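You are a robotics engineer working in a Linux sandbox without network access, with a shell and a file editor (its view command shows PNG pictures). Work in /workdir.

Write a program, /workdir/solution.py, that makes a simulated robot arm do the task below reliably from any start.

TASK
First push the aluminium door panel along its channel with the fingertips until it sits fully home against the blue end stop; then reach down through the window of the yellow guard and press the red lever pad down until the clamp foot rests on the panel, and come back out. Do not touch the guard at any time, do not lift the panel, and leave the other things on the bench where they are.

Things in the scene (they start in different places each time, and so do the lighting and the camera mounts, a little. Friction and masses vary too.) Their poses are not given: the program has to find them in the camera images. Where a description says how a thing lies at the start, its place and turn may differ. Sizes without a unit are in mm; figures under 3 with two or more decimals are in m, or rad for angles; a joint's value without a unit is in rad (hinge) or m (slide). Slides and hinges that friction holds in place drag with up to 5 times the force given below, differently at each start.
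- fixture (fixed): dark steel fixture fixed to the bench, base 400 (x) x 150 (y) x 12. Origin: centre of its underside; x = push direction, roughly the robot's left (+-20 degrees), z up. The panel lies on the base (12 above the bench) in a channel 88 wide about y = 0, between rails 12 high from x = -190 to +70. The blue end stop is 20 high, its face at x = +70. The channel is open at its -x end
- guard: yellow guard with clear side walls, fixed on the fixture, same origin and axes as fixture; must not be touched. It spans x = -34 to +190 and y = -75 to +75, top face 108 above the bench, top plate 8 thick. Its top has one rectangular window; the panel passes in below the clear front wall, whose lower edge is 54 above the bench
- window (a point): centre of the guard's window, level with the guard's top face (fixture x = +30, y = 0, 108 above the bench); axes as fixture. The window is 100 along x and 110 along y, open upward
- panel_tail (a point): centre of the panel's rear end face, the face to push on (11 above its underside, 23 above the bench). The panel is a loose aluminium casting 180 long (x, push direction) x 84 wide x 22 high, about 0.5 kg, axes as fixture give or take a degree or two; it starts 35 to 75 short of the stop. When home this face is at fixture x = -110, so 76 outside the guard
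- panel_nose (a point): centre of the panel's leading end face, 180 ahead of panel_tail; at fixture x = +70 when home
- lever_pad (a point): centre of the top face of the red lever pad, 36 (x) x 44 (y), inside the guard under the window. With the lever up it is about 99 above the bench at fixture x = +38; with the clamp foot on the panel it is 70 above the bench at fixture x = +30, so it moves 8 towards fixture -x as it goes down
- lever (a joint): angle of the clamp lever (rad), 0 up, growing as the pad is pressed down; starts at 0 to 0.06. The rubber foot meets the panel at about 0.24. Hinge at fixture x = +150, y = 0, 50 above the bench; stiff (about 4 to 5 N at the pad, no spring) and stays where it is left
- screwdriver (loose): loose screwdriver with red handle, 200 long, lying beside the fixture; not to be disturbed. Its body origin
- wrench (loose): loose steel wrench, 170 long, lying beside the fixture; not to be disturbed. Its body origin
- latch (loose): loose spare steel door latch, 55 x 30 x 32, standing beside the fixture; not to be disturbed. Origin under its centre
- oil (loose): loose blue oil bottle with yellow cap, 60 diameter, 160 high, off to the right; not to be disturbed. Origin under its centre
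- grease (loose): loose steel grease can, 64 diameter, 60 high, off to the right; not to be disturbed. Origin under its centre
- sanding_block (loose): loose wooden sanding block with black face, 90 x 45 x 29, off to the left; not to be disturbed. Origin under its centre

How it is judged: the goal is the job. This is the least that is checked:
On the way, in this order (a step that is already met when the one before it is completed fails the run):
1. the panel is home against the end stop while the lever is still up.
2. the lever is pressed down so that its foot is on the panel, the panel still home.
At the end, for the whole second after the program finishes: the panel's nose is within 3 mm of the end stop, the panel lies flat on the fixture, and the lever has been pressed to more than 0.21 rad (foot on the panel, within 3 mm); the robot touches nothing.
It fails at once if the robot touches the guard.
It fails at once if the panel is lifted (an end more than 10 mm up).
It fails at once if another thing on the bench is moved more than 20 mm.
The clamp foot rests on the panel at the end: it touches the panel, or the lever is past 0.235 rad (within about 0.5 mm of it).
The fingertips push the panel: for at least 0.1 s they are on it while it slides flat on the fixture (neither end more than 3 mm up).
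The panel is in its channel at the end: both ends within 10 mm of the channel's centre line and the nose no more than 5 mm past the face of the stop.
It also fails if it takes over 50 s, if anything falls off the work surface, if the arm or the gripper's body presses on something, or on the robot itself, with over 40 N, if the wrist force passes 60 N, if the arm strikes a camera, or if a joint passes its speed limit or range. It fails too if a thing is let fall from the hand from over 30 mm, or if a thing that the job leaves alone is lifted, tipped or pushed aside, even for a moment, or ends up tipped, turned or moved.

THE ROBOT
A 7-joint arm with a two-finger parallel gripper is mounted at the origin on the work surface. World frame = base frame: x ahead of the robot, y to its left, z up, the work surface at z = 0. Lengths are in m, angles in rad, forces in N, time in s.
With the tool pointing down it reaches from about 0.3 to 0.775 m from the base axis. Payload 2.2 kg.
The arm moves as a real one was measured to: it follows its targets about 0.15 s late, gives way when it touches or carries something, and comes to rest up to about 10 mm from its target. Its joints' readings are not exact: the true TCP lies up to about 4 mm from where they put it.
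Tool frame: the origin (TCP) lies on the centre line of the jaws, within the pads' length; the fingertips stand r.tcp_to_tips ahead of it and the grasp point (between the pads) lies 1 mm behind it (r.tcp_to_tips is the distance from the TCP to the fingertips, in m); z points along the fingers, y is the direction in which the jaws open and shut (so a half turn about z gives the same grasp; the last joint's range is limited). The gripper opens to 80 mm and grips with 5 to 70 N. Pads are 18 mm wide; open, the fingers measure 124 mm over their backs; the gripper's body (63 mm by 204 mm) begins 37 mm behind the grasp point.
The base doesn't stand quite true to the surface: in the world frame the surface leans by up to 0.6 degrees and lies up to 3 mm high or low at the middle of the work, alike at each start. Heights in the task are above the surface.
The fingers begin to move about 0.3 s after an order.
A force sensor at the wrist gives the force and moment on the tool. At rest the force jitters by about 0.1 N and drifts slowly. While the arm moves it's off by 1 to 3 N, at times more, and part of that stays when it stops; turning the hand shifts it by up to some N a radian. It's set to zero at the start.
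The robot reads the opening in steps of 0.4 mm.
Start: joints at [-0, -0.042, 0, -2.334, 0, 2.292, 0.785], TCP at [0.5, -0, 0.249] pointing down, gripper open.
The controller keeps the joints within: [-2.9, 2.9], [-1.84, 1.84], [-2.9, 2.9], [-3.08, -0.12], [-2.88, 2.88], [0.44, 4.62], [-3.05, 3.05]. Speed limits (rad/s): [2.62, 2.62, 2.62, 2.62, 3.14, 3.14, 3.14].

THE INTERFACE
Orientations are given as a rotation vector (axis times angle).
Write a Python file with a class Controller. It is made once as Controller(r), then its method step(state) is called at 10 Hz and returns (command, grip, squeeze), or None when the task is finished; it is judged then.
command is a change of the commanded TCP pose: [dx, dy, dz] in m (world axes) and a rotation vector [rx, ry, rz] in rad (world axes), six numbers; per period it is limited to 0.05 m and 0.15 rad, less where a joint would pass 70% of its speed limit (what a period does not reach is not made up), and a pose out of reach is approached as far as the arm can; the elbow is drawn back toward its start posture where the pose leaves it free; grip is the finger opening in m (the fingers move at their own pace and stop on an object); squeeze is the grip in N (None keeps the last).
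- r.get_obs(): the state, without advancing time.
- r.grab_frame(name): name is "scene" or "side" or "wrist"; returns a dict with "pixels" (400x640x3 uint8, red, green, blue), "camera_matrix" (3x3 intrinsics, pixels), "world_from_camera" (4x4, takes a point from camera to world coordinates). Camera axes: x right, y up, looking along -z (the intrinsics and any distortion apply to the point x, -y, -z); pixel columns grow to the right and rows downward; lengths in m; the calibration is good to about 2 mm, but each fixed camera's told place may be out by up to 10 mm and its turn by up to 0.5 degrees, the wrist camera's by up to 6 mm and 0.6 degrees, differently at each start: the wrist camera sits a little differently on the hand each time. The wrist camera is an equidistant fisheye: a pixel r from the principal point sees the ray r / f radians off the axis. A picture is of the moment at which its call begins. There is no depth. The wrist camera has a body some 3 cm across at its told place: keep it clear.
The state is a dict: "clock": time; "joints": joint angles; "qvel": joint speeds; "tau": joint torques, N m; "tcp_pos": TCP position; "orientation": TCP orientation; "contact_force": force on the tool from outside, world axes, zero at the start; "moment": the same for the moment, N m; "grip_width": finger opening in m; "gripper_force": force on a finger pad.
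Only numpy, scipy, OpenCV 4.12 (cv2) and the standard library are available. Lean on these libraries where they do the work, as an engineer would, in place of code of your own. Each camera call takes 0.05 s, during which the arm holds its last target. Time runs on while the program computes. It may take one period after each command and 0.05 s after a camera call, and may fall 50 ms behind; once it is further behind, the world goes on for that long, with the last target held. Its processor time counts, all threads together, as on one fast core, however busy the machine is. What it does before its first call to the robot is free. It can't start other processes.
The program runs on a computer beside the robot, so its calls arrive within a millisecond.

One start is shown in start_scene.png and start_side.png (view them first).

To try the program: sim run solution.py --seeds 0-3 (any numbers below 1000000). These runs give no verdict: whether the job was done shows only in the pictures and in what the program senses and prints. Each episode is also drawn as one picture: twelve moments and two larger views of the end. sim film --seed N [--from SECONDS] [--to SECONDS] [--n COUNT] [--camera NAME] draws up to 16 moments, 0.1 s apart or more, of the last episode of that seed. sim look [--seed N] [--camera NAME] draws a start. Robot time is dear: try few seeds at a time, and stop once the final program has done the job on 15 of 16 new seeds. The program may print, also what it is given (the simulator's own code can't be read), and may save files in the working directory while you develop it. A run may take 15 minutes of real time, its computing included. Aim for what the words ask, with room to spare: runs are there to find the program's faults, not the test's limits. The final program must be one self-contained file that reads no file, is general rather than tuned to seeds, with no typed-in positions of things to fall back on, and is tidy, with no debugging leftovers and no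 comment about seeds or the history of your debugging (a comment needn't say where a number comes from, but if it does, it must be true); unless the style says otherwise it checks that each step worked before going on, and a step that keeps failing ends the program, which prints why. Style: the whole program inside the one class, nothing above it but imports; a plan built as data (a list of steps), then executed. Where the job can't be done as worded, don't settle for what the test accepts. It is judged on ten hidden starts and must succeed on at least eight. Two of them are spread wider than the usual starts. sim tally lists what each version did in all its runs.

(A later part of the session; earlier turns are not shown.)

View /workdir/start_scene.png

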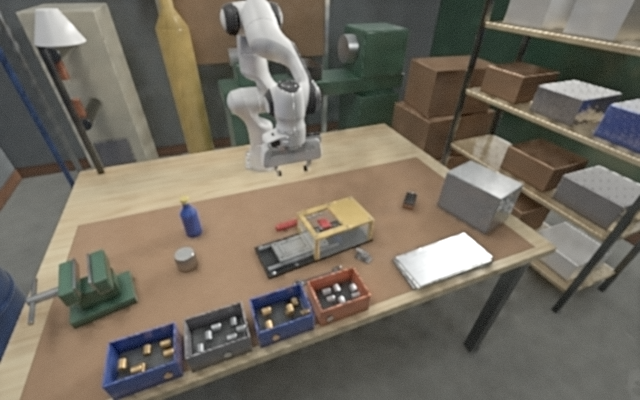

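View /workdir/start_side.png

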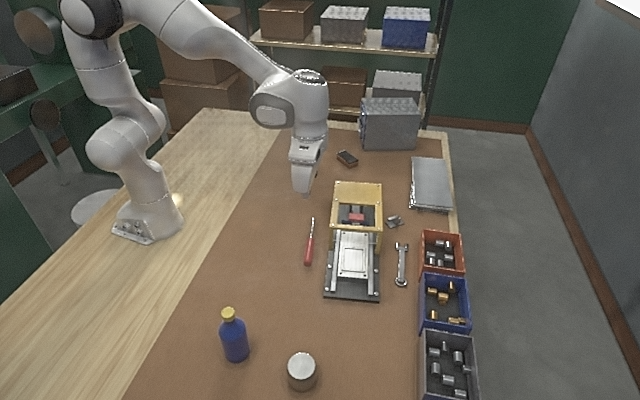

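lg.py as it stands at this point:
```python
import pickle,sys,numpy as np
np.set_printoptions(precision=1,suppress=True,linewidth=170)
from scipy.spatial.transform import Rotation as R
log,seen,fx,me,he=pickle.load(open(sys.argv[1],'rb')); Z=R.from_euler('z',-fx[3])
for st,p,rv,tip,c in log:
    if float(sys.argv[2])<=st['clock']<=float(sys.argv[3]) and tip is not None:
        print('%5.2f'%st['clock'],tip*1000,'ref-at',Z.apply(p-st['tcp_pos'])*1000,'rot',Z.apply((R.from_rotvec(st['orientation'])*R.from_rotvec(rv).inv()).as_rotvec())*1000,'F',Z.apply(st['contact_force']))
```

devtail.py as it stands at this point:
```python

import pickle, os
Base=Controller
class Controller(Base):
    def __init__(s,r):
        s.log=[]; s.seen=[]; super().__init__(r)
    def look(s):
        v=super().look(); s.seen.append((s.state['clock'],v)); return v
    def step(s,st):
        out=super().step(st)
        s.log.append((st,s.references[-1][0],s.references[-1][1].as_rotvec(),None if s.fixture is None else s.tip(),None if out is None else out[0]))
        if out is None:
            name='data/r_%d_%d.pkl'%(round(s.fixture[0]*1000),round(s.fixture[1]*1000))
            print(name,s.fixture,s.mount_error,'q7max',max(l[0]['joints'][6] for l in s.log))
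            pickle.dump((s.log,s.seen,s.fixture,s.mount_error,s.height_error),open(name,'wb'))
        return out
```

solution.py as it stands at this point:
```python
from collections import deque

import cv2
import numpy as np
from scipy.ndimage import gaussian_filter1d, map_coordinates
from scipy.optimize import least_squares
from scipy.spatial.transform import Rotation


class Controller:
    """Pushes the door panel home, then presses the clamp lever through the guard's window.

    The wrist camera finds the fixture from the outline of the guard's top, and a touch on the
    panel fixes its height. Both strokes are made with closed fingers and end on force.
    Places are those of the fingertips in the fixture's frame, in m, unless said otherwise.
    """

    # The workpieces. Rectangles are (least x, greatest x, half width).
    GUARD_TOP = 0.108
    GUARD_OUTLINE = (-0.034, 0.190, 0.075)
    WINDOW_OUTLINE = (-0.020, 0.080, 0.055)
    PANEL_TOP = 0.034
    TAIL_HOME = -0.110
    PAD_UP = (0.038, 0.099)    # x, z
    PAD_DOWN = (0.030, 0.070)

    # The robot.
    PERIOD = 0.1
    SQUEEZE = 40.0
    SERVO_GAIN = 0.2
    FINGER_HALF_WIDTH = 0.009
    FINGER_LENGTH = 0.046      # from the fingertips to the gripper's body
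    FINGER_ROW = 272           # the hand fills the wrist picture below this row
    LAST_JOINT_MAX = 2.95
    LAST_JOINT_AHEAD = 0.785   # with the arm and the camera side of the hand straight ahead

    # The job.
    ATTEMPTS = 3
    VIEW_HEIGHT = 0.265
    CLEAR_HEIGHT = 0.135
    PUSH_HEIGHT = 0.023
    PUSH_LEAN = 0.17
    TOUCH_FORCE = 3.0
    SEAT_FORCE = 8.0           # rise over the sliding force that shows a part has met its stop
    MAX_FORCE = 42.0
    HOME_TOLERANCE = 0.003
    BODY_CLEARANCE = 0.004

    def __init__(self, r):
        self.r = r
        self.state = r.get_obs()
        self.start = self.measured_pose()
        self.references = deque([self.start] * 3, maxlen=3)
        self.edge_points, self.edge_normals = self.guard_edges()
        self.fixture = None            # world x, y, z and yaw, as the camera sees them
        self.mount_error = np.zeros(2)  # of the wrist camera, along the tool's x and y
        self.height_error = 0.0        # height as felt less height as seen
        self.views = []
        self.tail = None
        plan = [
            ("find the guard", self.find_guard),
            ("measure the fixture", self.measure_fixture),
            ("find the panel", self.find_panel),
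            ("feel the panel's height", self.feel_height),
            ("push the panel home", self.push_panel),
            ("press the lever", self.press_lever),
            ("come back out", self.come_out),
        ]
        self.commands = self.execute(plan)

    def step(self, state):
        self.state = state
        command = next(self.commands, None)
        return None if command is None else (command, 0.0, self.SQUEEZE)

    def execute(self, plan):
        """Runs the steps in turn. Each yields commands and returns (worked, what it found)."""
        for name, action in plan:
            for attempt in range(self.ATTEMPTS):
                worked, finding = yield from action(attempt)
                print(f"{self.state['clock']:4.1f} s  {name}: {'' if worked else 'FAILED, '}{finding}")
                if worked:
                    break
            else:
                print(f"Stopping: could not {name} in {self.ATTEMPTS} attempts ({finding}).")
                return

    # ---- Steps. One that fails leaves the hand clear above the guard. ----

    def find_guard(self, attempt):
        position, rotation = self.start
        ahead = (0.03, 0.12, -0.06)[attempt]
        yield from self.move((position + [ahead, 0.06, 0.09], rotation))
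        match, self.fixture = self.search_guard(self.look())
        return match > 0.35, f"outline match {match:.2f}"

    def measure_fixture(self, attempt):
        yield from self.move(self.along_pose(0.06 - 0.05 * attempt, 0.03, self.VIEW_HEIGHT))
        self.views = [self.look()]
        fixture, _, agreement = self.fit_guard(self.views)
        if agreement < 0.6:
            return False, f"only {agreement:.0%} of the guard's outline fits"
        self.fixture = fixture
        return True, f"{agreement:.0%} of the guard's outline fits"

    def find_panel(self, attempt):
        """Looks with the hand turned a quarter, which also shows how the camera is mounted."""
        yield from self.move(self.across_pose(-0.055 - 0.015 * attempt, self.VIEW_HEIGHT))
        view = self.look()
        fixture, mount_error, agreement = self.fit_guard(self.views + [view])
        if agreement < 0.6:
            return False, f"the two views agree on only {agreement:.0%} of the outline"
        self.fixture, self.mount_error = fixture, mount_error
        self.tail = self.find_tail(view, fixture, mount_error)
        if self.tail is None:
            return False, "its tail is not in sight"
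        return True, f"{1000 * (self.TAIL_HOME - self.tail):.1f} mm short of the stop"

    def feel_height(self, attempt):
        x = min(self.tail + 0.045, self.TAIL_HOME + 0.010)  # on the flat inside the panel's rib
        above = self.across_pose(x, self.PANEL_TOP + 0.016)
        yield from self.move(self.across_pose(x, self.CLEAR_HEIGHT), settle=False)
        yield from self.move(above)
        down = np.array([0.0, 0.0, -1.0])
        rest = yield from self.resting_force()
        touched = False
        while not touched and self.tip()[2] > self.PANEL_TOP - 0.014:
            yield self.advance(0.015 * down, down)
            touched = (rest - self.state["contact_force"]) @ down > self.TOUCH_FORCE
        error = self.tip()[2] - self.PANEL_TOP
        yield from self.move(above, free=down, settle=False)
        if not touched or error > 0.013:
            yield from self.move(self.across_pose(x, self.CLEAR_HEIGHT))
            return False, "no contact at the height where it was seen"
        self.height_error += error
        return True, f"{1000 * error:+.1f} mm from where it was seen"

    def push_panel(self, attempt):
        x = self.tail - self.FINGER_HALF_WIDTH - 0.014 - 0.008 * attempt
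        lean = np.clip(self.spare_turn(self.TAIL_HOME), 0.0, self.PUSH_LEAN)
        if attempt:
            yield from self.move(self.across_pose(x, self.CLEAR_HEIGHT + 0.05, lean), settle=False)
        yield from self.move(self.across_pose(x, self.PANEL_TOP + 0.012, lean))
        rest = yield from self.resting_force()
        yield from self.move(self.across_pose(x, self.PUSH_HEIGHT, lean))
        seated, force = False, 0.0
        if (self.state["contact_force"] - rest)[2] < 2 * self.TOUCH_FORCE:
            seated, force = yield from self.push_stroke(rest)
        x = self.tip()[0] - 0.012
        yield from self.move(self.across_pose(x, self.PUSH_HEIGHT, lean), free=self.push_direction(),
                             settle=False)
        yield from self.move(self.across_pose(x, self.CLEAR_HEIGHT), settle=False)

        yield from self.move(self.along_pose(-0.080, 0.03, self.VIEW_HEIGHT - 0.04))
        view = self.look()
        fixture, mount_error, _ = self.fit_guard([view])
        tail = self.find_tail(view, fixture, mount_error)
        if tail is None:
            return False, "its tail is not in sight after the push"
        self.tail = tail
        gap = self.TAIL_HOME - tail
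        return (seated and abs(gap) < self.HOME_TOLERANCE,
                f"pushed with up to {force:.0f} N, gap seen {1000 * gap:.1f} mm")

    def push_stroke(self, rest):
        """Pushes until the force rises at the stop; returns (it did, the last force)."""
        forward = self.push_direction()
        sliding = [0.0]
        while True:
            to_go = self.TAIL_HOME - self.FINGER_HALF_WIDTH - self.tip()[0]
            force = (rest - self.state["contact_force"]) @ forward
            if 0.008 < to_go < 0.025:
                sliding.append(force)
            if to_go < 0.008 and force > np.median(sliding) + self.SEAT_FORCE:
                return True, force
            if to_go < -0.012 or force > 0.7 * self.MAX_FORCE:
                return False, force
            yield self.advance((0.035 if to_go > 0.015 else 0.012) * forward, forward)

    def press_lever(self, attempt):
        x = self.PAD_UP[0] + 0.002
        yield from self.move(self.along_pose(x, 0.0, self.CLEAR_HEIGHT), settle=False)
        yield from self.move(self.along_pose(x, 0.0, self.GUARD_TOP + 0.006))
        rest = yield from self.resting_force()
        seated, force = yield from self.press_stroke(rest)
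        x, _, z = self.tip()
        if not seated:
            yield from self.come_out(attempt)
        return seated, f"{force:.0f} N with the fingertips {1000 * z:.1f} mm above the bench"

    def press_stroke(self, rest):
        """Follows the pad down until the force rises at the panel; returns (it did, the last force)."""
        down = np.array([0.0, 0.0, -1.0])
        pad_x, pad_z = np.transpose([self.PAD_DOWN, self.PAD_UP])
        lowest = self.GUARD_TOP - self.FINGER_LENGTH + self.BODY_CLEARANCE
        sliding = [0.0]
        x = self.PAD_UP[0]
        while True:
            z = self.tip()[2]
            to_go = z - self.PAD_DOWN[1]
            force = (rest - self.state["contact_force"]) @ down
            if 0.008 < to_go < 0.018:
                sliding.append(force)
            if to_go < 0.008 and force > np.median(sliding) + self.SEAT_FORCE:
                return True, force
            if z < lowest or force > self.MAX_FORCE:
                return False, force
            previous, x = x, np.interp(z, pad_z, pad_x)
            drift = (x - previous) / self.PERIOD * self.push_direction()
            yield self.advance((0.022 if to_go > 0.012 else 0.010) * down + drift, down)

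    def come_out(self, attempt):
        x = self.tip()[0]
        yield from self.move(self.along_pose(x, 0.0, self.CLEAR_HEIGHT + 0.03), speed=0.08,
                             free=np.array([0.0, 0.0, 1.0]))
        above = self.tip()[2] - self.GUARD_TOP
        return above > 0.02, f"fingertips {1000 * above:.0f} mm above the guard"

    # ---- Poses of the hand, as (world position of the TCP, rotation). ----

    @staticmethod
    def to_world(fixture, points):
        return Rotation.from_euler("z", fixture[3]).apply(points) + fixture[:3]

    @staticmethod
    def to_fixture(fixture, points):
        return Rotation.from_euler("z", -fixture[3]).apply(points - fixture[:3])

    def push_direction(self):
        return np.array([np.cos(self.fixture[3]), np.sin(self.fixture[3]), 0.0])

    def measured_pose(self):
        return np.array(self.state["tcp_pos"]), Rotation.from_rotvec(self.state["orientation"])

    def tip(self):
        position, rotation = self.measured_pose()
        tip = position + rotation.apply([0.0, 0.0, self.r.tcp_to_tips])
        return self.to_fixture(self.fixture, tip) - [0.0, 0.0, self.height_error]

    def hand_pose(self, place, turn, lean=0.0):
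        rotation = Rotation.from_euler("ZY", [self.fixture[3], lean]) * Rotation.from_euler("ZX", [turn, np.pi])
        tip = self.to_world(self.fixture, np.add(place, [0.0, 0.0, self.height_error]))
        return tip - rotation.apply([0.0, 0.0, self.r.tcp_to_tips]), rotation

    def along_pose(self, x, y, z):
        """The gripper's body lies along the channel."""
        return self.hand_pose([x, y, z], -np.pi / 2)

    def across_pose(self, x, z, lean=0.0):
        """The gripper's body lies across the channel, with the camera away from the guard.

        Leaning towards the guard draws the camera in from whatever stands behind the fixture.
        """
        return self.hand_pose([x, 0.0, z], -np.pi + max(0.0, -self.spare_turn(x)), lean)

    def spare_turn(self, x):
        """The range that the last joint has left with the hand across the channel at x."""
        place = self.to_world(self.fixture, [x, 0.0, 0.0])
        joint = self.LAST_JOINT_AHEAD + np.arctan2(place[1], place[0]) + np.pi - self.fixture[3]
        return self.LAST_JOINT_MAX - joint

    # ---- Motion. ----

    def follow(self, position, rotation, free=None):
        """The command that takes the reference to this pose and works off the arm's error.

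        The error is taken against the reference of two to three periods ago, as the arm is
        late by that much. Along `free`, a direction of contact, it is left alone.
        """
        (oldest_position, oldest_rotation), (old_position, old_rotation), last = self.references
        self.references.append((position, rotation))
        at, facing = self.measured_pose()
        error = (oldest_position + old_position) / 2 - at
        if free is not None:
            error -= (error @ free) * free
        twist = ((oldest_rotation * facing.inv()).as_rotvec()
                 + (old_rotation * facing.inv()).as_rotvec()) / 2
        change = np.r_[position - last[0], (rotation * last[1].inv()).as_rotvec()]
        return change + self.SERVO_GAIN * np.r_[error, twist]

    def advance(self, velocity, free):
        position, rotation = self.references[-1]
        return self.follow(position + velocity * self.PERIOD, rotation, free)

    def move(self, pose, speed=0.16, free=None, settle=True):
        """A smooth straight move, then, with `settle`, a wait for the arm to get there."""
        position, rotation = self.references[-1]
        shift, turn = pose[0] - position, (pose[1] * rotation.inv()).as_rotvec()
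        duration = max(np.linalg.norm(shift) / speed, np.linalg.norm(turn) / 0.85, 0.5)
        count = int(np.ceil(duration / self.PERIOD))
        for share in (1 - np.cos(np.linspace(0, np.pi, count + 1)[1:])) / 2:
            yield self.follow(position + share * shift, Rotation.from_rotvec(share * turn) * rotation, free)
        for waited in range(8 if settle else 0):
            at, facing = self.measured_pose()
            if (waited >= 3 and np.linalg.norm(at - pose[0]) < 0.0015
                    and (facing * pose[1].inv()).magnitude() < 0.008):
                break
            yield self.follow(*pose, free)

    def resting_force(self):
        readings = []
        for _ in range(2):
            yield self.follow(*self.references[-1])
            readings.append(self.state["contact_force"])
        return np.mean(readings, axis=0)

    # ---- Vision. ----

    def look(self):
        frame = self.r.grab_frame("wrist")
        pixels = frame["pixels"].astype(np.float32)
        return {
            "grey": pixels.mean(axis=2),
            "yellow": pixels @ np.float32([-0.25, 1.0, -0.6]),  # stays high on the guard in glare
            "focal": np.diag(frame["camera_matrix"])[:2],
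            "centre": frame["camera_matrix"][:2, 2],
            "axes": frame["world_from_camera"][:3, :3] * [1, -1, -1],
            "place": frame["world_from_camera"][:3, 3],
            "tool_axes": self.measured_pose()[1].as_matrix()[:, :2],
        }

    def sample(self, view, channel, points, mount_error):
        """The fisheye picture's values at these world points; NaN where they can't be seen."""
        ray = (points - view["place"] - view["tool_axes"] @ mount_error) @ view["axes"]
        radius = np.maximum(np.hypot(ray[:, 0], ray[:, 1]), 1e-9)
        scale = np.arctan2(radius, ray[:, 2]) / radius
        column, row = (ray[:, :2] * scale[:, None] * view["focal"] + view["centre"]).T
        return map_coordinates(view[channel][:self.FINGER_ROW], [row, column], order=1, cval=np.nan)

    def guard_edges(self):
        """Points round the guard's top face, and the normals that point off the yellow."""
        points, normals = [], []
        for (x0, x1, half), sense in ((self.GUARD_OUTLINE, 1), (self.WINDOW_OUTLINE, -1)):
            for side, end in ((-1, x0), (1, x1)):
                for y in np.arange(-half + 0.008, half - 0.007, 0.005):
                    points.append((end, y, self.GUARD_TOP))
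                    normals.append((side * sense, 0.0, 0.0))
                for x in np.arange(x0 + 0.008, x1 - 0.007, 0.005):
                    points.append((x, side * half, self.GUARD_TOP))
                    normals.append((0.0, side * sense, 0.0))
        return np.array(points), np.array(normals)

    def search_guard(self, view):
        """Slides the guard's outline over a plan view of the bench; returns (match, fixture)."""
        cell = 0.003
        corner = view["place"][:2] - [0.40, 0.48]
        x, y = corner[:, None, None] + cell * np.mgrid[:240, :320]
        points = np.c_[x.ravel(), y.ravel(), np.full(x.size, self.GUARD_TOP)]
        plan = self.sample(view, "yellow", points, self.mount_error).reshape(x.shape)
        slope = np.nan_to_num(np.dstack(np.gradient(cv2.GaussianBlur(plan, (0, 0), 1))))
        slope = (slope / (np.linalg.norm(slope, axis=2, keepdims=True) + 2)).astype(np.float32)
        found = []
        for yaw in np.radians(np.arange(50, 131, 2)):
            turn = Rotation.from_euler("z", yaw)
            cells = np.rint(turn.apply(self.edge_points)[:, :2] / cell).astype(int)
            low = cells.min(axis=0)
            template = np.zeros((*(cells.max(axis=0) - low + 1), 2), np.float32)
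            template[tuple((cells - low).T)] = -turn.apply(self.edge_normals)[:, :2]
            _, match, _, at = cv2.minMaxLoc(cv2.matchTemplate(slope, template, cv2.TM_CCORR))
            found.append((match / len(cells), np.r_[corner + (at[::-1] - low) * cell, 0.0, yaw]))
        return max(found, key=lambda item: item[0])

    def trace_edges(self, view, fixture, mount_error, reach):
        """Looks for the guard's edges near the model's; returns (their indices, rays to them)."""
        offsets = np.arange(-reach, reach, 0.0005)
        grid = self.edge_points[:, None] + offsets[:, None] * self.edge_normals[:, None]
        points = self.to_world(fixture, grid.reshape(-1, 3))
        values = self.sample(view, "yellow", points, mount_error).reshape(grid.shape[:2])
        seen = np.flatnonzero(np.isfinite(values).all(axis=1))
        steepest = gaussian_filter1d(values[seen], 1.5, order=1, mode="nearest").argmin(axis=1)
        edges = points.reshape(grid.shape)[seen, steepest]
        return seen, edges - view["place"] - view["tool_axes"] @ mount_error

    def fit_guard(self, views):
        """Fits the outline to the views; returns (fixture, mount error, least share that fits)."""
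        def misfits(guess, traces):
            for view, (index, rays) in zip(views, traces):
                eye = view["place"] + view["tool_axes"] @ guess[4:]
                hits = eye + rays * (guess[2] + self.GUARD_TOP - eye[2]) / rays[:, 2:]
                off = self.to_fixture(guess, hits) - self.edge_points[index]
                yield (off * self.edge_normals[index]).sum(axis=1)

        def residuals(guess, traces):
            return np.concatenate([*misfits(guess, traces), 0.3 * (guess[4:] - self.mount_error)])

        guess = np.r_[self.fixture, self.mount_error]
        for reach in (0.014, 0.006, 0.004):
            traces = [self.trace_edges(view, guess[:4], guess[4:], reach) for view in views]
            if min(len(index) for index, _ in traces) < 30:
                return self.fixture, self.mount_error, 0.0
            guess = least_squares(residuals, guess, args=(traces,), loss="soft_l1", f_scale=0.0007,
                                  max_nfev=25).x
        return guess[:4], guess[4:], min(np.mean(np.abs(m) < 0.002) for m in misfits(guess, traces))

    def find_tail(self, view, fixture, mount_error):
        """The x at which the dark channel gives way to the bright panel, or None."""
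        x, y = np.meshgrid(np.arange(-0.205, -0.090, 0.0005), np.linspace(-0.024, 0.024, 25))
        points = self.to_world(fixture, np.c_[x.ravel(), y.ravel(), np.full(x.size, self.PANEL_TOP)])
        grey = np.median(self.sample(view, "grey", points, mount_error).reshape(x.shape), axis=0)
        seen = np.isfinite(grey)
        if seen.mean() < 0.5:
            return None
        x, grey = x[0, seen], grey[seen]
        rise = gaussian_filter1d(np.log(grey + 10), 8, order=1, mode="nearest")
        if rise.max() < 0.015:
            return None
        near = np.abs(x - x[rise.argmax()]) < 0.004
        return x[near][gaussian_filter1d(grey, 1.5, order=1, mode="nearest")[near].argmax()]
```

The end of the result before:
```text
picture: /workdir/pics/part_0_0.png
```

```bash
cd /workdir; python3 - <<'E'
s=open('solution.py').read()
def rep(a,b):
    global s
    assert s.count(a)==1,a
    s=s.replace(a,b)
rep("""    SERVO_GAIN = 0.2
""","""    SERVO_GAIN = 0.2
    STIFFNESS = 900.0          # N/m at the fingertips, roughly
""")
rep("""    SEAT_FORCE = 8.0           # rise over the sliding force that shows a part has met its stop
    MAX_FORCE = 42.0
""","""    HOME_FORCE = 12.0          # well over the panel's sliding friction
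    JAM_FORCE = 25.0
    SEAT_FORCE = 8.0           # rise over the lever's drag that shows its foot is down
    MAX_FORCE = 42.0
""")
rep("BODY_CLEARANCE = 0.004","BODY_CLEARANCE = 0.003     # least gap between the gripper's body and the guard's top")
rep("self.PANEL_TOP + 0.016)\n","self.PANEL_TOP + 0.018)\n")
rep("        yield from self.move(above)\n","        yield from self.move(above, speed=0.08)\n")
rep("self.PANEL_TOP + 0.012, lean))","self.PANEL_TOP + 0.016, lean), speed=0.1)")
rep("self.PUSH_HEIGHT, lean))\n","self.PUSH_HEIGHT, lean), speed=0.035)\n")
a=s.index("        sliding = [0.0]\n        while True:\n            to_go = self.TAIL_HOME"); b=s.index("    def press_lever")
s=s[:a]+'''        while True:
            to_go = self.TAIL_HOME - self.FINGER_HALF_WIDTH - self.tip()[0]
            force = (rest - self.state["contact_force"]) @ forward
            if to_go < 0.012 and force > self.HOME_FORCE:
                return True, force
            if to_go < -0.012 or force > self.JAM_FORCE:
                return False, force
            yield self.advance((0.035 if to_go > 0.018 else 0.015) * forward, forward)

'''+s[b:]
rep('''            force = (rest - self.state["contact_force"]) @ down
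            if 0.008 < to_go < 0.018:
                sliding.append(force)
            if to_go < 0.008 and force > np.median(sliding) + self.SEAT_FORCE:''','''            load = self.state["contact_force"] - rest
            force = load[2]
            if 0.006 < to_go < 0.018:
                drag.append(force)
            if to_go < 0.006 and force > np.median(drag) + self.SEAT_FORCE:''')
rep("        sliding = [0.0]\n","        drag = [0.0]\n")
rep('''            yield self.advance((0.022 if to_go > 0.012 else 0.010) * down + drift, down)
''','''            command = self.advance((0.022 if to_go > 0.010 else 0.012) * down + drift, down)
            if force > self.TOUCH_FORCE:  # give way sideways, or the hand springs aside on leaving the pad
                command[:2] += self.SERVO_GAIN * load[:2] / self.STIFFNESS
            yield command
''')
rep('''        x = self.tip()[0]
        yield from self.move(self.along_pose(x, 0.0, self.CLEAR_HEIGHT + 0.03), speed=0.08,
                             free=np.array([0.0, 0.0, 1.0]))
''','''        """Rises slowly while in the window, where the arm's joint friction makes the hand stray."""
        up = np.array([0.0, 0.0, 1.0])
        for _ in range(50):
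            if self.tip()[2] > self.GUARD_TOP:
                break
            yield self.advance(0.03 * up, up)
        yield from self.move(self.along_pose(self.tip()[0], 0.0, self.CLEAR_HEIGHT + 0.03), speed=0.08)
''')
rep("        x, _, z = self.tip()\n","        z = self.tip()[2]\n")
open('solution.py','w').write(s)
E
cat > devtail.py <<'E'

import pickle, os
Base=Controller
class Controller(Base):
    def __init__(s,r):
        s.log=[]; s.seen=[]; super().__init__(r)
    def look(s):
        v=super().look(); s.seen.append((s.state['clock'],v)); return v
    def execute(s,plan):
        yield from super().execute(plan)
        yield from s.move(s.along_pose(-0.03,0.0,0.21))
        v=s.look(); v['rgb']=s.r.grab_frame('wrist')['pixels']; f,m,_=s.fit_guard([v]); v['fit']=(f,m); print('final tail',s.find_tail(v,f,m))
    def step(s,st):
        out=super().step(st)
        s.log.append((st,s.references[-1][0],s.references[-1][1].as_rotvec(),None if s.fixture is None else s.tip(),None if out is None else out[0]))
        if out is None:
            name='data/r_%d_%d.pkl'%(round(s.fixture[0]*1000),round(s.fixture[1]*1000))
            clr=9;win=0
            for st,_,_,tip,_ in s.log:
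                if tip is None: continue
                Rr=Rotation.from_euler('z',-s.fixture[3])*Rotation.from_rotvec(st['orientation'])
                g=np.array([(x,y,-z) for x in(-.0315,0,.0315) for y in np.linspace(-.102,.102,41) for z in (.046,.06,.08,.11)])
                P=Rr.apply(g)+tip
                d=np.linalg.norm(np.maximum(0,np.maximum([-.034,-.075,0]-P,P-[.19,.075,.108])),axis=1).min(); clr=min(clr,d)
                if tip[2]<.108 and tip[0]>-.03: win=np.maximum(win,np.abs(tip[:2]-[.03,0]))
            print(name,s.fixture.round(3),s.mount_error.round(4),'q7max %.2f'%max(l[0]['joints'][6] for l in s.log),'body clr %.1f'%(clr*1e3),'stray',np.round(win*1e3,1))
            pickle.dump((s.log,s.seen,s.fixture,s.mount_error,s.height_error),open(name,'wb'))
        return out
E
cat solution.py devtail.py > dev.py; sim run dev.py --seeds 28; sim run dev.py --seeds 29;  sim run dev.py --seeds 35; sim run dev.py --seeds 22
```

```text
seed 28: ran (35.02 s, 0.12 s of it while the program computed)
  peaks (forces smoothed over 0.04 s; joint_speed as a share of its limit): {'wrist_N': 19.04, 'joint_speed': 0.39}
  printed:
     1.6 s  find the guard: outline match 0.74
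     4.3 s  measure the fixture: 100% of the guard's outline fits
     6.9 s  find the panel: 74.0 mm short of the stop
    12.1 s  feel the panel's height: +1.7 mm from where it was seen
    22.9 s  push the panel home: pushed with up to 13 N, gap seen 1.0 mm
    28.7 s  press the lever: 17 N with the fingertips 69.7 mm above the bench
    32.3 s  come back out: fingertips 59 mm above the guard
    final tail -0.1104999999999999
    data/r_498_254.pkl [ 4.980e-01  2.540e-01 -1.000e-03  1.243e+00] [-0.0026  0.0009] q7max 2.99 body clr 7.4 stray [9.2 4.9]
seed 28 drawn, picture: /workdir/pics/film_5_28.png
1 run
seed 29: ran (34.43 s, 0.12 s of it while the program computed)
  peaks (forces smoothed over 0.04 s; joint_speed as a share of its limit): {'wrist_N': 23.38, 'joint_speed': 0.39}
  printed:
     1.6 s  find the guard: outline match 0.75
     3.3 s  measure the fixture: 97% of the guard's outline fits
     6.0 s  find the panel: 70.5 mm short of the stop
    11.5 s  feel the panel's height: -3.0 mm from where it was seen
    22.5 s  push the panel home: pushed with up to 13 N, gap seen -0.0 mm
    28.4 s  press the lever: 19 N with the fingertips 69.0 mm above the bench
    32.1 s  come back out: fingertips 59 mm above the guard
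    final tail -0.1099999999999999
    data/r_486_-28.pkl [ 0.486 -0.028  0.005  1.415] [ 0.0029 -0.0014] q7max 2.50 body clr 6.9 stray [9.3 7.6]
seed 29 drawn, picture: /workdir/pics/film_6_29.png
1 run
seed 35: ran (33.93 s, 0.13 s of it while the program computed)
  peaks (forces smoothed over 0.04 s; joint_speed as a share of its limit): {'wrist_N': 17.0, 'joint_speed': 0.39}
  printed:
     1.6 s  find the guard: outline match 0.76
     3.1 s  measure the fixture: 90% of the guard's outline fits
     5.8 s  find the panel: 72.0 mm short of the stop
    10.6 s  feel the panel's height: +4.4 mm from where it was seen
    21.8 s  push the panel home: pushed with up to 12 N, gap seen 0.5 mm
    27.8 s  press the lever: 16 N with the fingertips 68.2 mm above the bench
    31.6 s  come back out: fingertips 59 mm above the guard
    final tail -0.1099999999999999
    data/r_617_2.pkl [ 6.17e-01  2.00e-03 -1.00e-03  1.89e+00] [ 0.0048 -0.0017] q7max 2.04 body clr 6.1 stray [9.8 4.7]
seed 35 drawn, picture: /workdir/pics/film_7_35.png
1 run
seed 22: ran (34.08 s, 0.18 s of it while the program computed)
  peaks (forces smoothed over 0.04 s; joint_speed as a share of its limit): {'wrist_N': 17.83, 'joint_speed': 0.4}
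  printed:
     1.6 s  find the guard: outline match 0.51
     3.6 s  measure the fixture: 100% of the guard's outline fits
     6.3 s  find the panel: 57.5 mm short of the stop
    11.4 s  feel the panel's height: +1.9 mm from where it was seen
    21.9 s  push the panel home: pushed with up to 12 N, gap seen 1.0 mm
    27.7 s  press the lever: 15 N with the fingertips 68.8 mm above the bench
    31.3 s  come back out: fingertips 60 mm above the guard
    final tail -0.1109999999999999
    data/r_438_-43.pkl [ 0.438 -0.043 -0.     1.684] [ 0.002  -0.0021] q7max 2.17 body clr 6.6 stray [10.   4.2]
seed 22 drawn, picture: /workdir/pics/film_8_22.png
1 run
```

```bash
cd /workdir; cat > lev.py <<'E'
import pickle,sys,glob,cv2,numpy as np
from solution import Controller
from scipy.spatial.transform import Rotation as R
c=Controller.__new__(Controller); c.FINGER_ROW=400
rows=[]
for n in sorted(glob.glob('data/r_*')):
    log,seen,fx,me,he=pickle.load(open(n,'rb')); v=seen[-1][1]
    if 'rgb' not in v: continue
    f,m=v['fit']; X,Y=np.meshgrid(np.arange(-.13,.1,.00033),np.arange(.06,-.06,-.00033))
    ims=[]
    for z in (.070,.034):
        P=c.to_world(f,np.c_[X.ravel(),Y.ravel(),0*X.ravel()+z]); ch=[]
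        for k in (2,1,0): v['c']=v['rgb'][...,k].astype('f4'); ch.append(np.nan_to_num(c.sample(v,'c',P,m)).reshape(X.shape))
        im=np.dstack(ch).astype('u1'); px=lambda x,y:(int((x+.13)/.00033),int((.06-y)/.00033))
        cv2.rectangle(im,*((px(.012,.022),px(.048,-.022)) if z>.05 else (px(-.11,.042),px(.07,-.042))),(0,255,0),1); ims.append(im)
    rows.append(np.hstack(ims))
cv2.imwrite('pics/r.png',np.vstack(rows))
E
python3 lev.py; python3 lg.py data/r_486_-28.pkl 24 31 | awk 'NR%2'; python3 lg.py data/r_498_254.pkl 8 20 | awk 'NR%3==0'
```

View /workdir/pics/r.png

```bash
cd /workdir; sim film --seed 29 --from 10 --to 19 --n 6 --camera side
```

```text
24.02 [ 39.1  -3.1 121.2] ref-at [ 1.   3.2 -7.2] rot [ 7.3 -2.2 -7.2] F [-0.9  0.   0.2]
24.23 [ 39.8  -2.9 112.8] ref-at [0.2 3.  1.2] rot [ 6.2 -1.  -4. ] F [-0.1 -0.6 -0.5]
24.43 [ 40.4  -3.3 112.4] ref-at [-0.4  3.3  1.6] rot [ 2.8 -0.4 -2.1] F [-0.4 -0.   0.2]
24.62 [ 40.4  -2.8 111.8] ref-at [-0.4  2.8  2.2] rot [ 1.7  0.6 -1.4] F [-0.2 -0.3  0.1]
24.82 [ 40.3  -2.3 111.3] ref-at [-0.3  2.3  2.7] rot [ 1.3  1.5 -1.1] F [-0.7 -0.3  0.1]
25.02 [ 40.2  -2.1 111.1] ref-at [-0.2  2.1  0.7] rot [ 1.   2.3 -0.8] F [-0.2 -0.   0.2]
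25.23 [ 40.   -1.6 110.6] ref-at [-0.   1.6 -3.2] rot [ 0.7  3.1 -0.6] F [-0.5 -0.4  0.4]
25.43 [ 39.5   0.8 108.3] ref-at [ 0.5 -0.8 -5.3] rot [-0.4  3.5 -0.5] F [ 0.3 -0.4  0.1]
25.62 [ 39.1   2.5 106.5] ref-at [ 0.9 -2.6 -7.9] rot [-2.7  3.6 -0.3] F [-0.1  0.   0.1]
25.82 [ 39.1   3.  103.9] ref-at [ 0.9 -3.  -9.7] rot [-4.1  3.5 -0.2] F [-0.   0.   0.7]
26.02 [39.   3.  99.2] ref-at [ 0.9 -3.  -9.4] rot [-4.5  3.  -0.4] F [-2.2  2.7  7.8]
26.23 [38.9  3.  99.1] ref-at [  1.   -3.  -13.7] rot [-4.5  3.5 -0.3] F [-0.5  3.2  7.4]
26.43 [38.5  3.1 97.8] ref-at [  1.1  -3.1 -16.8] rot [-4.   3.9 -1. ] F [-1.3  2.1  8.5]
26.62 [37.   3.1 93.6] ref-at [  1.5  -3.1 -17. ] rot [-3.6  4.  -4.1] F [-2.4  1.9  8. ]
26.82 [35.4  3.  89.1] ref-at [  1.8  -3.1 -16.9] rot [-3.6  4.  -7.2] F [-2.9  1.9  7.9]
27.02 [34.1  3.  84.9] ref-at [  1.9  -3.  -17.1] rot [-3.4  3.9 -9.7] F [-3.1  1.8  8. ]
27.23 [33.   3.  80.5] ref-at [  1.9  -3.  -17.1] rot [-1.3  4.2 -8.4] F [-3.5  1.4  8.1]
27.43 [31.9  3.  75.8] ref-at [  1.7  -3.  -14.8] rot [ 0.6  4.5 -3.9] F [-2.9  1.7  7.4]
27.62 [31.1  3.  72.2] ref-at [  1.5  -3.  -13.6] rot [2.1 4.6 0.4] F [-3.   2.8  8. ]
27.82 [30.7  3.  69.9] ref-at [  1.3  -3.  -13.7] rot [2.  3.2 2.2] F [-2.5  2.3  7.6]
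28.02 [30.6  3.  69.2] ref-at [  1.4  -3.  -15.4] rot [1.8 1.4 2.2] F [-2.9  6.1 13.4]
28.23 [30.5  3.  69.1] ref-at [  1.5  -3.  -17.7] rot [2.1 0.4 1.7] F [-2.2  5.5 14. ]
28.43 [30.5  3.1 69. ] ref-at [  1.5  -3.1 -15.8] rot [ 0.9 -0.4  1.4] F [-2.3  6.4 19.2]
28.62 [30.5  3.1 69. ] ref-at [ 1.5 -3.1 -9.8] rot [-0.  -0.8  1.2] F [-2.4  7.5 20.4]
28.82 [30.5  3.  69.1] ref-at [ 1.5 -3.  -3.9] rot [-0.3 -1.1  0.6] F [-2.4  5.9 14.1]
29.02 [30.5  2.8 69.3] ref-at [ 1.5 -2.8  1.9] rot [-0.6 -1.4 -0. ] F [-2.6  5.8  8.8]
29.23 [31.1  1.1 70.3] ref-at [ 0.9 -1.2  6.9] rot [-3.9 -2.1  0.1] F [-0.5  0.4  0.1]
29.43 [33.5 -5.3 74.3] ref-at [-1.5  5.2  8.9] rot [-16.2  -4.4   2.1] F [-0.5 -0.4 -0.3]
29.62 [33.9 -7.3 76.9] ref-at [-1.9  7.1 12.3] rot [-21.8  -5.3   2.3] F [ 0.  -0.6 -0.1]
29.82 [33.7 -7.2 82.7] ref-at [-1.7  7.  12.5] rot [-19.   -4.    2.2] F [-0.6  0.4  0.1]
30.02 [33.2 -5.6 89.3] ref-at [-1.2  5.5 11.9] rot [-9.8 -1.6  1.8] F [ 0.6  0.7 -0.5]
30.23 [32.6 -3.1 95.1] ref-at [-0.6  3.1 12.1] rot [-3.   0.1  1.1] F [-0.4 -0.2  0.3]
30.43 [ 32.1  -1.4 101.1] ref-at [-0.1  1.4 12.1] rot [-0.2  1.1  0.3] F [-0.5  0.3  0.1]
30.62 [ 31.9  -0.5 107.3] ref-at [ 0.1  0.5 11.9] rot [ 0.4  1.5 -0.5] F [-0.9  0.5 -0.1]
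30.82 [ 31.9  -0.1 113.4] ref-at [ 0.1  0.1 17.3] rot [ 0.4  1.7 -1.2] F [-0.5 -0.3  0.4]
 8.27 [-136.9   -0.1  134.7] ref-at [ -2.   0. -24.] rot [-6.7 -9.7  1.6] F [0.1 0.5 0.9]
 8.57 [-139.7    2.1  109.5] ref-at [  0.8  -2.1 -33.3] rot [-2.3 -4.8 -3.5] F [-0.4 -0.8  0.1]
 8.87 [-142.3    2.5   70.8] ref-at [  3.3  -2.5 -17.1] rot [-1.7  0.3 -2.8] F [-0.1  1.3 -0.3]
 9.17 [-138.6   -0.4   51.5] ref-at [-0.4  0.3  0.5] rot [-3.1  0.7  0.2] F [-0.1  0.4  0.1]
 9.47 [-137.5   -2.4   51.2] ref-at [-1.5  2.4  0.8] rot [-4.7 -1.4  0.3] F [-0.4  0.6  0.4]
 9.77 [-137.5   -2.4   51.2] ref-at [-1.5  2.3  0.8] rot [-4.1 -2.   0.2] F [-0.4  0.8  0.2]
10.07 [-137.5   -2.4   51.1] ref-at [-1.5  2.3 -0.6] rot [-3.8 -2.4 -0. ] F [-0.   0.7 -0. ]
10.37 [-138.2   -1.1   50.4] ref-at [-0.8  1.1 -4.4] rot [-1.3 -1.4 -0.1] F [-0.5  1.  -0.2]
10.67 [-139.7    1.4   47.1] ref-at [ 0.7 -1.3 -5.6] rot [ 5.5  2.6 -0.3] F [-0.7  0.2  0. ]
10.97 [-140.3    2.1   42.9] ref-at [ 1.3 -2.1 -5.9] rot [6.1 3.3 0.1] F [-0.2  0.1  0.2]
11.27 [-140.3    1.9   38.6] ref-at [ 1.3 -1.9 -6.1] rot [1.5 1.  0.3] F [-0.1  0.4 -0.2]
11.57 [-139.7    0.9   35.7] ref-at [ 0.7 -0.9 -4. ] rot [-1.5 -0.9  0.3] F [-1.5  2.3  6.8]
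11.87 [-138.8   -0.5   36.4] ref-at [-0.2  0.5 13.5] rot [-3.8 -3.  -0. ] F [0.1 0.7 0.4]
12.17 [-134.1   -7.    42.4] ref-at [-17.6   6.8   7.9] rot [-19.5 -14.5   0.1] F [0.8 0.4 0.5]
12.47 [-153.2   -5.3   44.5] ref-at [-40.9   5.2   5.5] rot [-9.  -7.6 -5.4] F [-0.1 -0.6  0.4]
12.77 [-201.2   -2.5   48. ] ref-at [-5.8  2.6  2. ] rot [ 8.2  3.4 -7. ] F [-0.2  0.8  0.2]
13.07 [-208.3    2.    52.7] ref-at [ 1.3 -1.9 -2.7] rot [8.5 0.8 0.1] F [-0.3  0.2  0.5]
13.37 [-207.2    2.7   52.7] ref-at [ 0.2 -2.6 -2.7] rot [8.9 0.3 2.7] F [-0.1  0.5 -0.1]
13.67 [-207.2    2.7   52.7] ref-at [ 0.2 -2.6 -2.7] rot [9.  0.3 2.6] F [ 0.   0.5 -0. ]
13.97 [-207.3    2.6   52.7] ref-at [  0.3  -2.5 -11.1] rot [8.7 0.2 2.4] F [-0.1  0.6  0.3]
14.27 [-208.4    3.2   44.9] ref-at [  1.4  -3.1 -18. ] rot [4.1 0.  1.6] F [ 0.9 -0.1  1.2]
14.57 [-209.2    3.9   26.5] ref-at [ 2.2 -3.9 -3.5] rot [-0.8  1.9  2.8] F [-0.8  1.  -0.9]
14.87 [-207.    -0.5   22.2] ref-at [3.5 0.5 0.8] rot [-3.9 -0.2  2.5] F [ 0.1  0.4 -0.5]
15.17 [-202.1   -1.4   23.4] ref-at [ 9.2  1.4 -0.4] rot [-7.  -5.3  8.7] F [-0.8  1.   0.3]
15.47 [-192.3   -1.9   23.6] ref-at [ 9.9  1.8 -0.6] rot [ -9.7 -11.9   6.7] F [-0.3  1.1 -0.6]
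15.77 [-181.    -1.6   23.3] ref-at [ 9.1  1.5 -0.3] rot [-14.3 -13.9   1.6] F [-0.9  0.9  1.2]
16.07 [-169.5   -0.5   23. ] ref-at [ 8.1  0.4 -0. ] rot [ -8.7 -10.7  -0.6] F [-1.3  0.5  0.8]
16.37 [-158.6    0.2   23. ] ref-at [ 7.6 -0.2  0. ] rot [-1.  -6.1 -0.8] F [-1.   0.5  0.6]
16.67 [-148.     0.4   22.9] ref-at [ 7.5 -0.4  0.1] rot [ 1.8 -3.1 -0.4] F [-1.4  0.4  0.5]
16.97 [-137.6    0.2   23. ] ref-at [ 7.6 -0.2  0. ] rot [ 1.8 -1.3 -0. ] F [-1.   0.9  0.7]
17.27 [-128.1    0.    22.9] ref-at [ 2.6 -0.   0.1] rot [0.9 0.3 0.8] F [-0.5  0.5  0.8]
17.57 [-124.4   -0.3   22.7] ref-at [3.3 0.3 0.3] rot [0.5 1.7 0.9] F [-1.1  0.2  0.7]
17.87 [-119.9   -0.2   22.7] ref-at [3.3 0.2 0.3] rot [-0.3  1.7  1.3] F [-2.8  0.2  1.1]
18.17 [-119.7   -0.3   22.7] ref-at [7.7 0.3 0.3] rot [2.3 5.7 0.1] F [-4.9  0.6  1.3]
18.47 [-119.6   -0.2   22.8] ref-at [12.1  0.3  0.2] rot [ 3.6  8.2 -0.4] F [-8.4  0.1  1.8]
18.77 [-119.5   -0.2   22.8] ref-at [16.4  0.3  0.2] rot [ 3.9  9.3 -0.6] F [-11.7   0.3   2.2]
19.07 [-119.5   -0.3   22.8] ref-at [-2.2  0.3  0.2] rot [ 3.9  9.6 -7.6] F [-11.4   1.8   3.1]
19.37 [-122.4    0.4   21.7] ref-at [-9.2 -0.3  5.5] rot [  7.   12.1 -13.9] F [-0.6  0.5 -0.6]
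19.67 [-129.3   -3.5   24. ] ref-at [-2.2  3.5 55. ] rot [  3.7   9.2 -11.7] F [-1.5  0.6 -1.9]
19.97 [-121.6  -10.6   82.4] ref-at [-9.7 10.4 48.4] rot [-22.6 -22.4  -8.6] F [-0.7 -1.6 -2. ]
```

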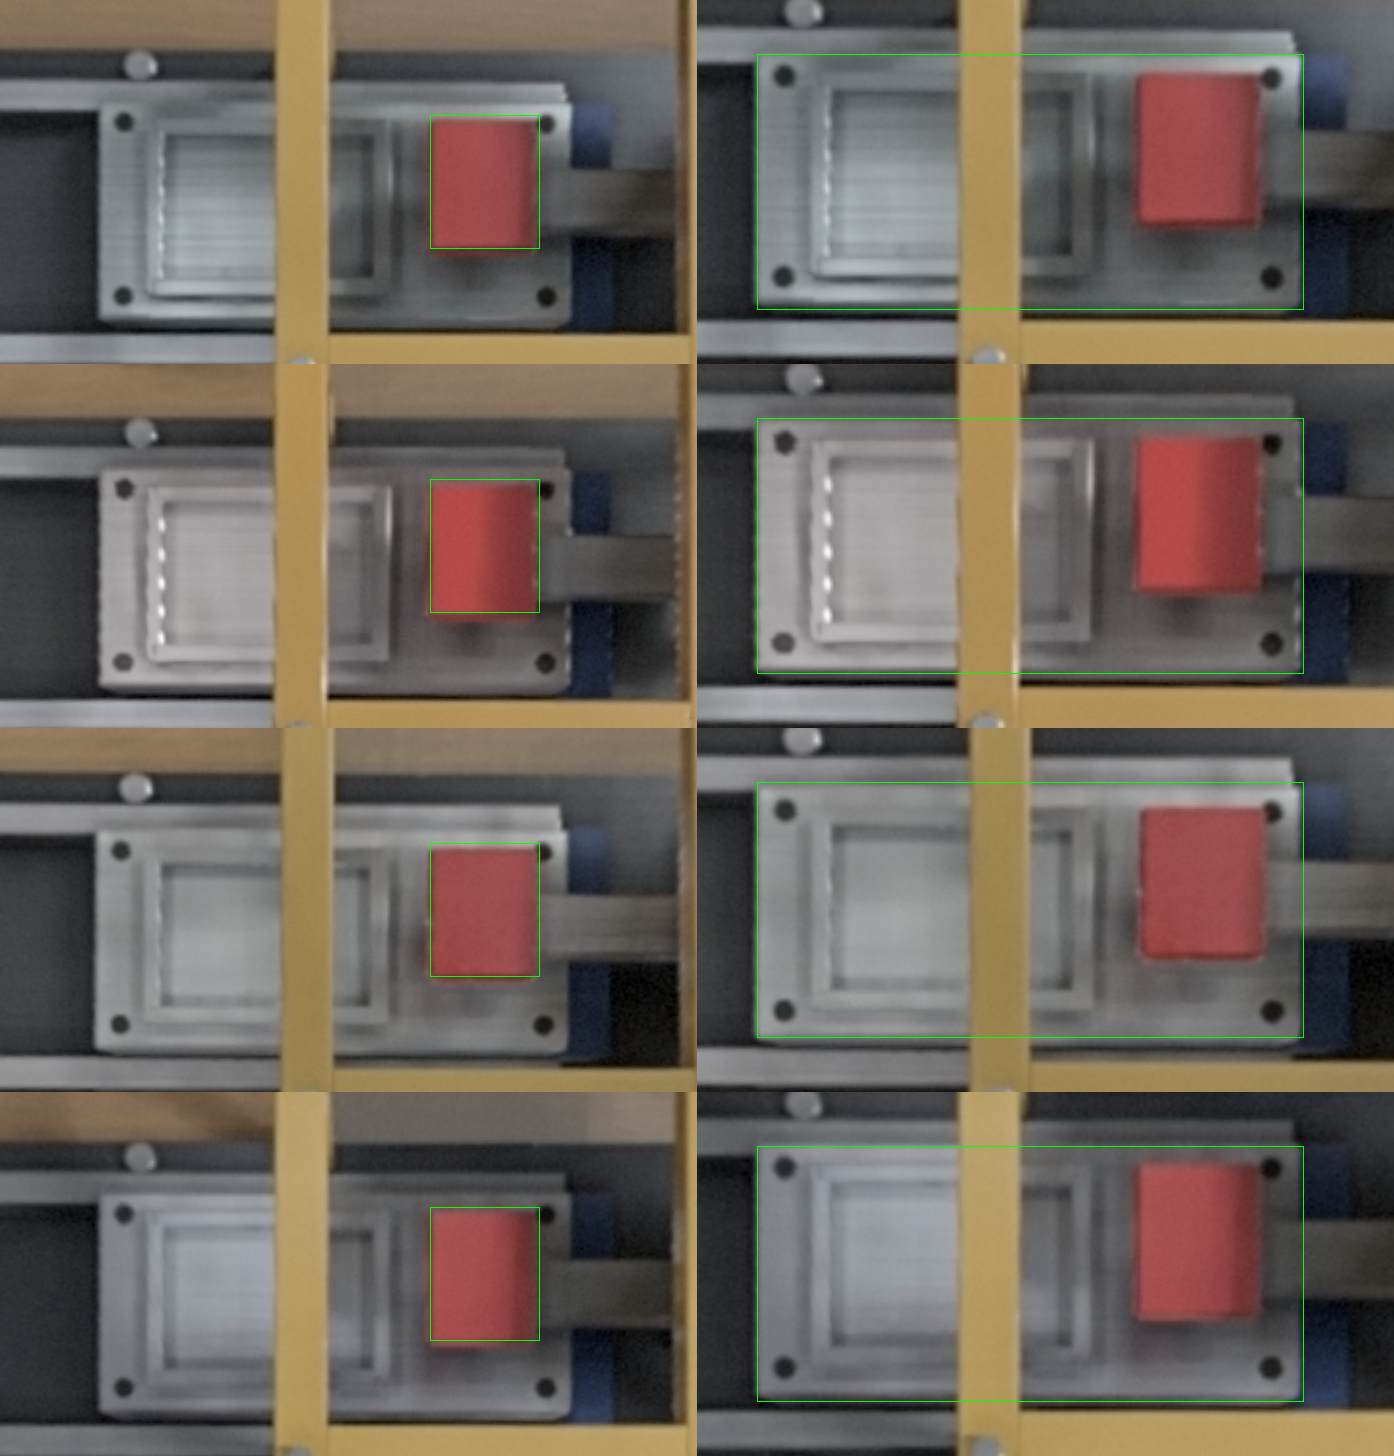

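```text
picture: /workdir/pics/part_1_29.png
```

View /workdir/pics/part_1_29.png

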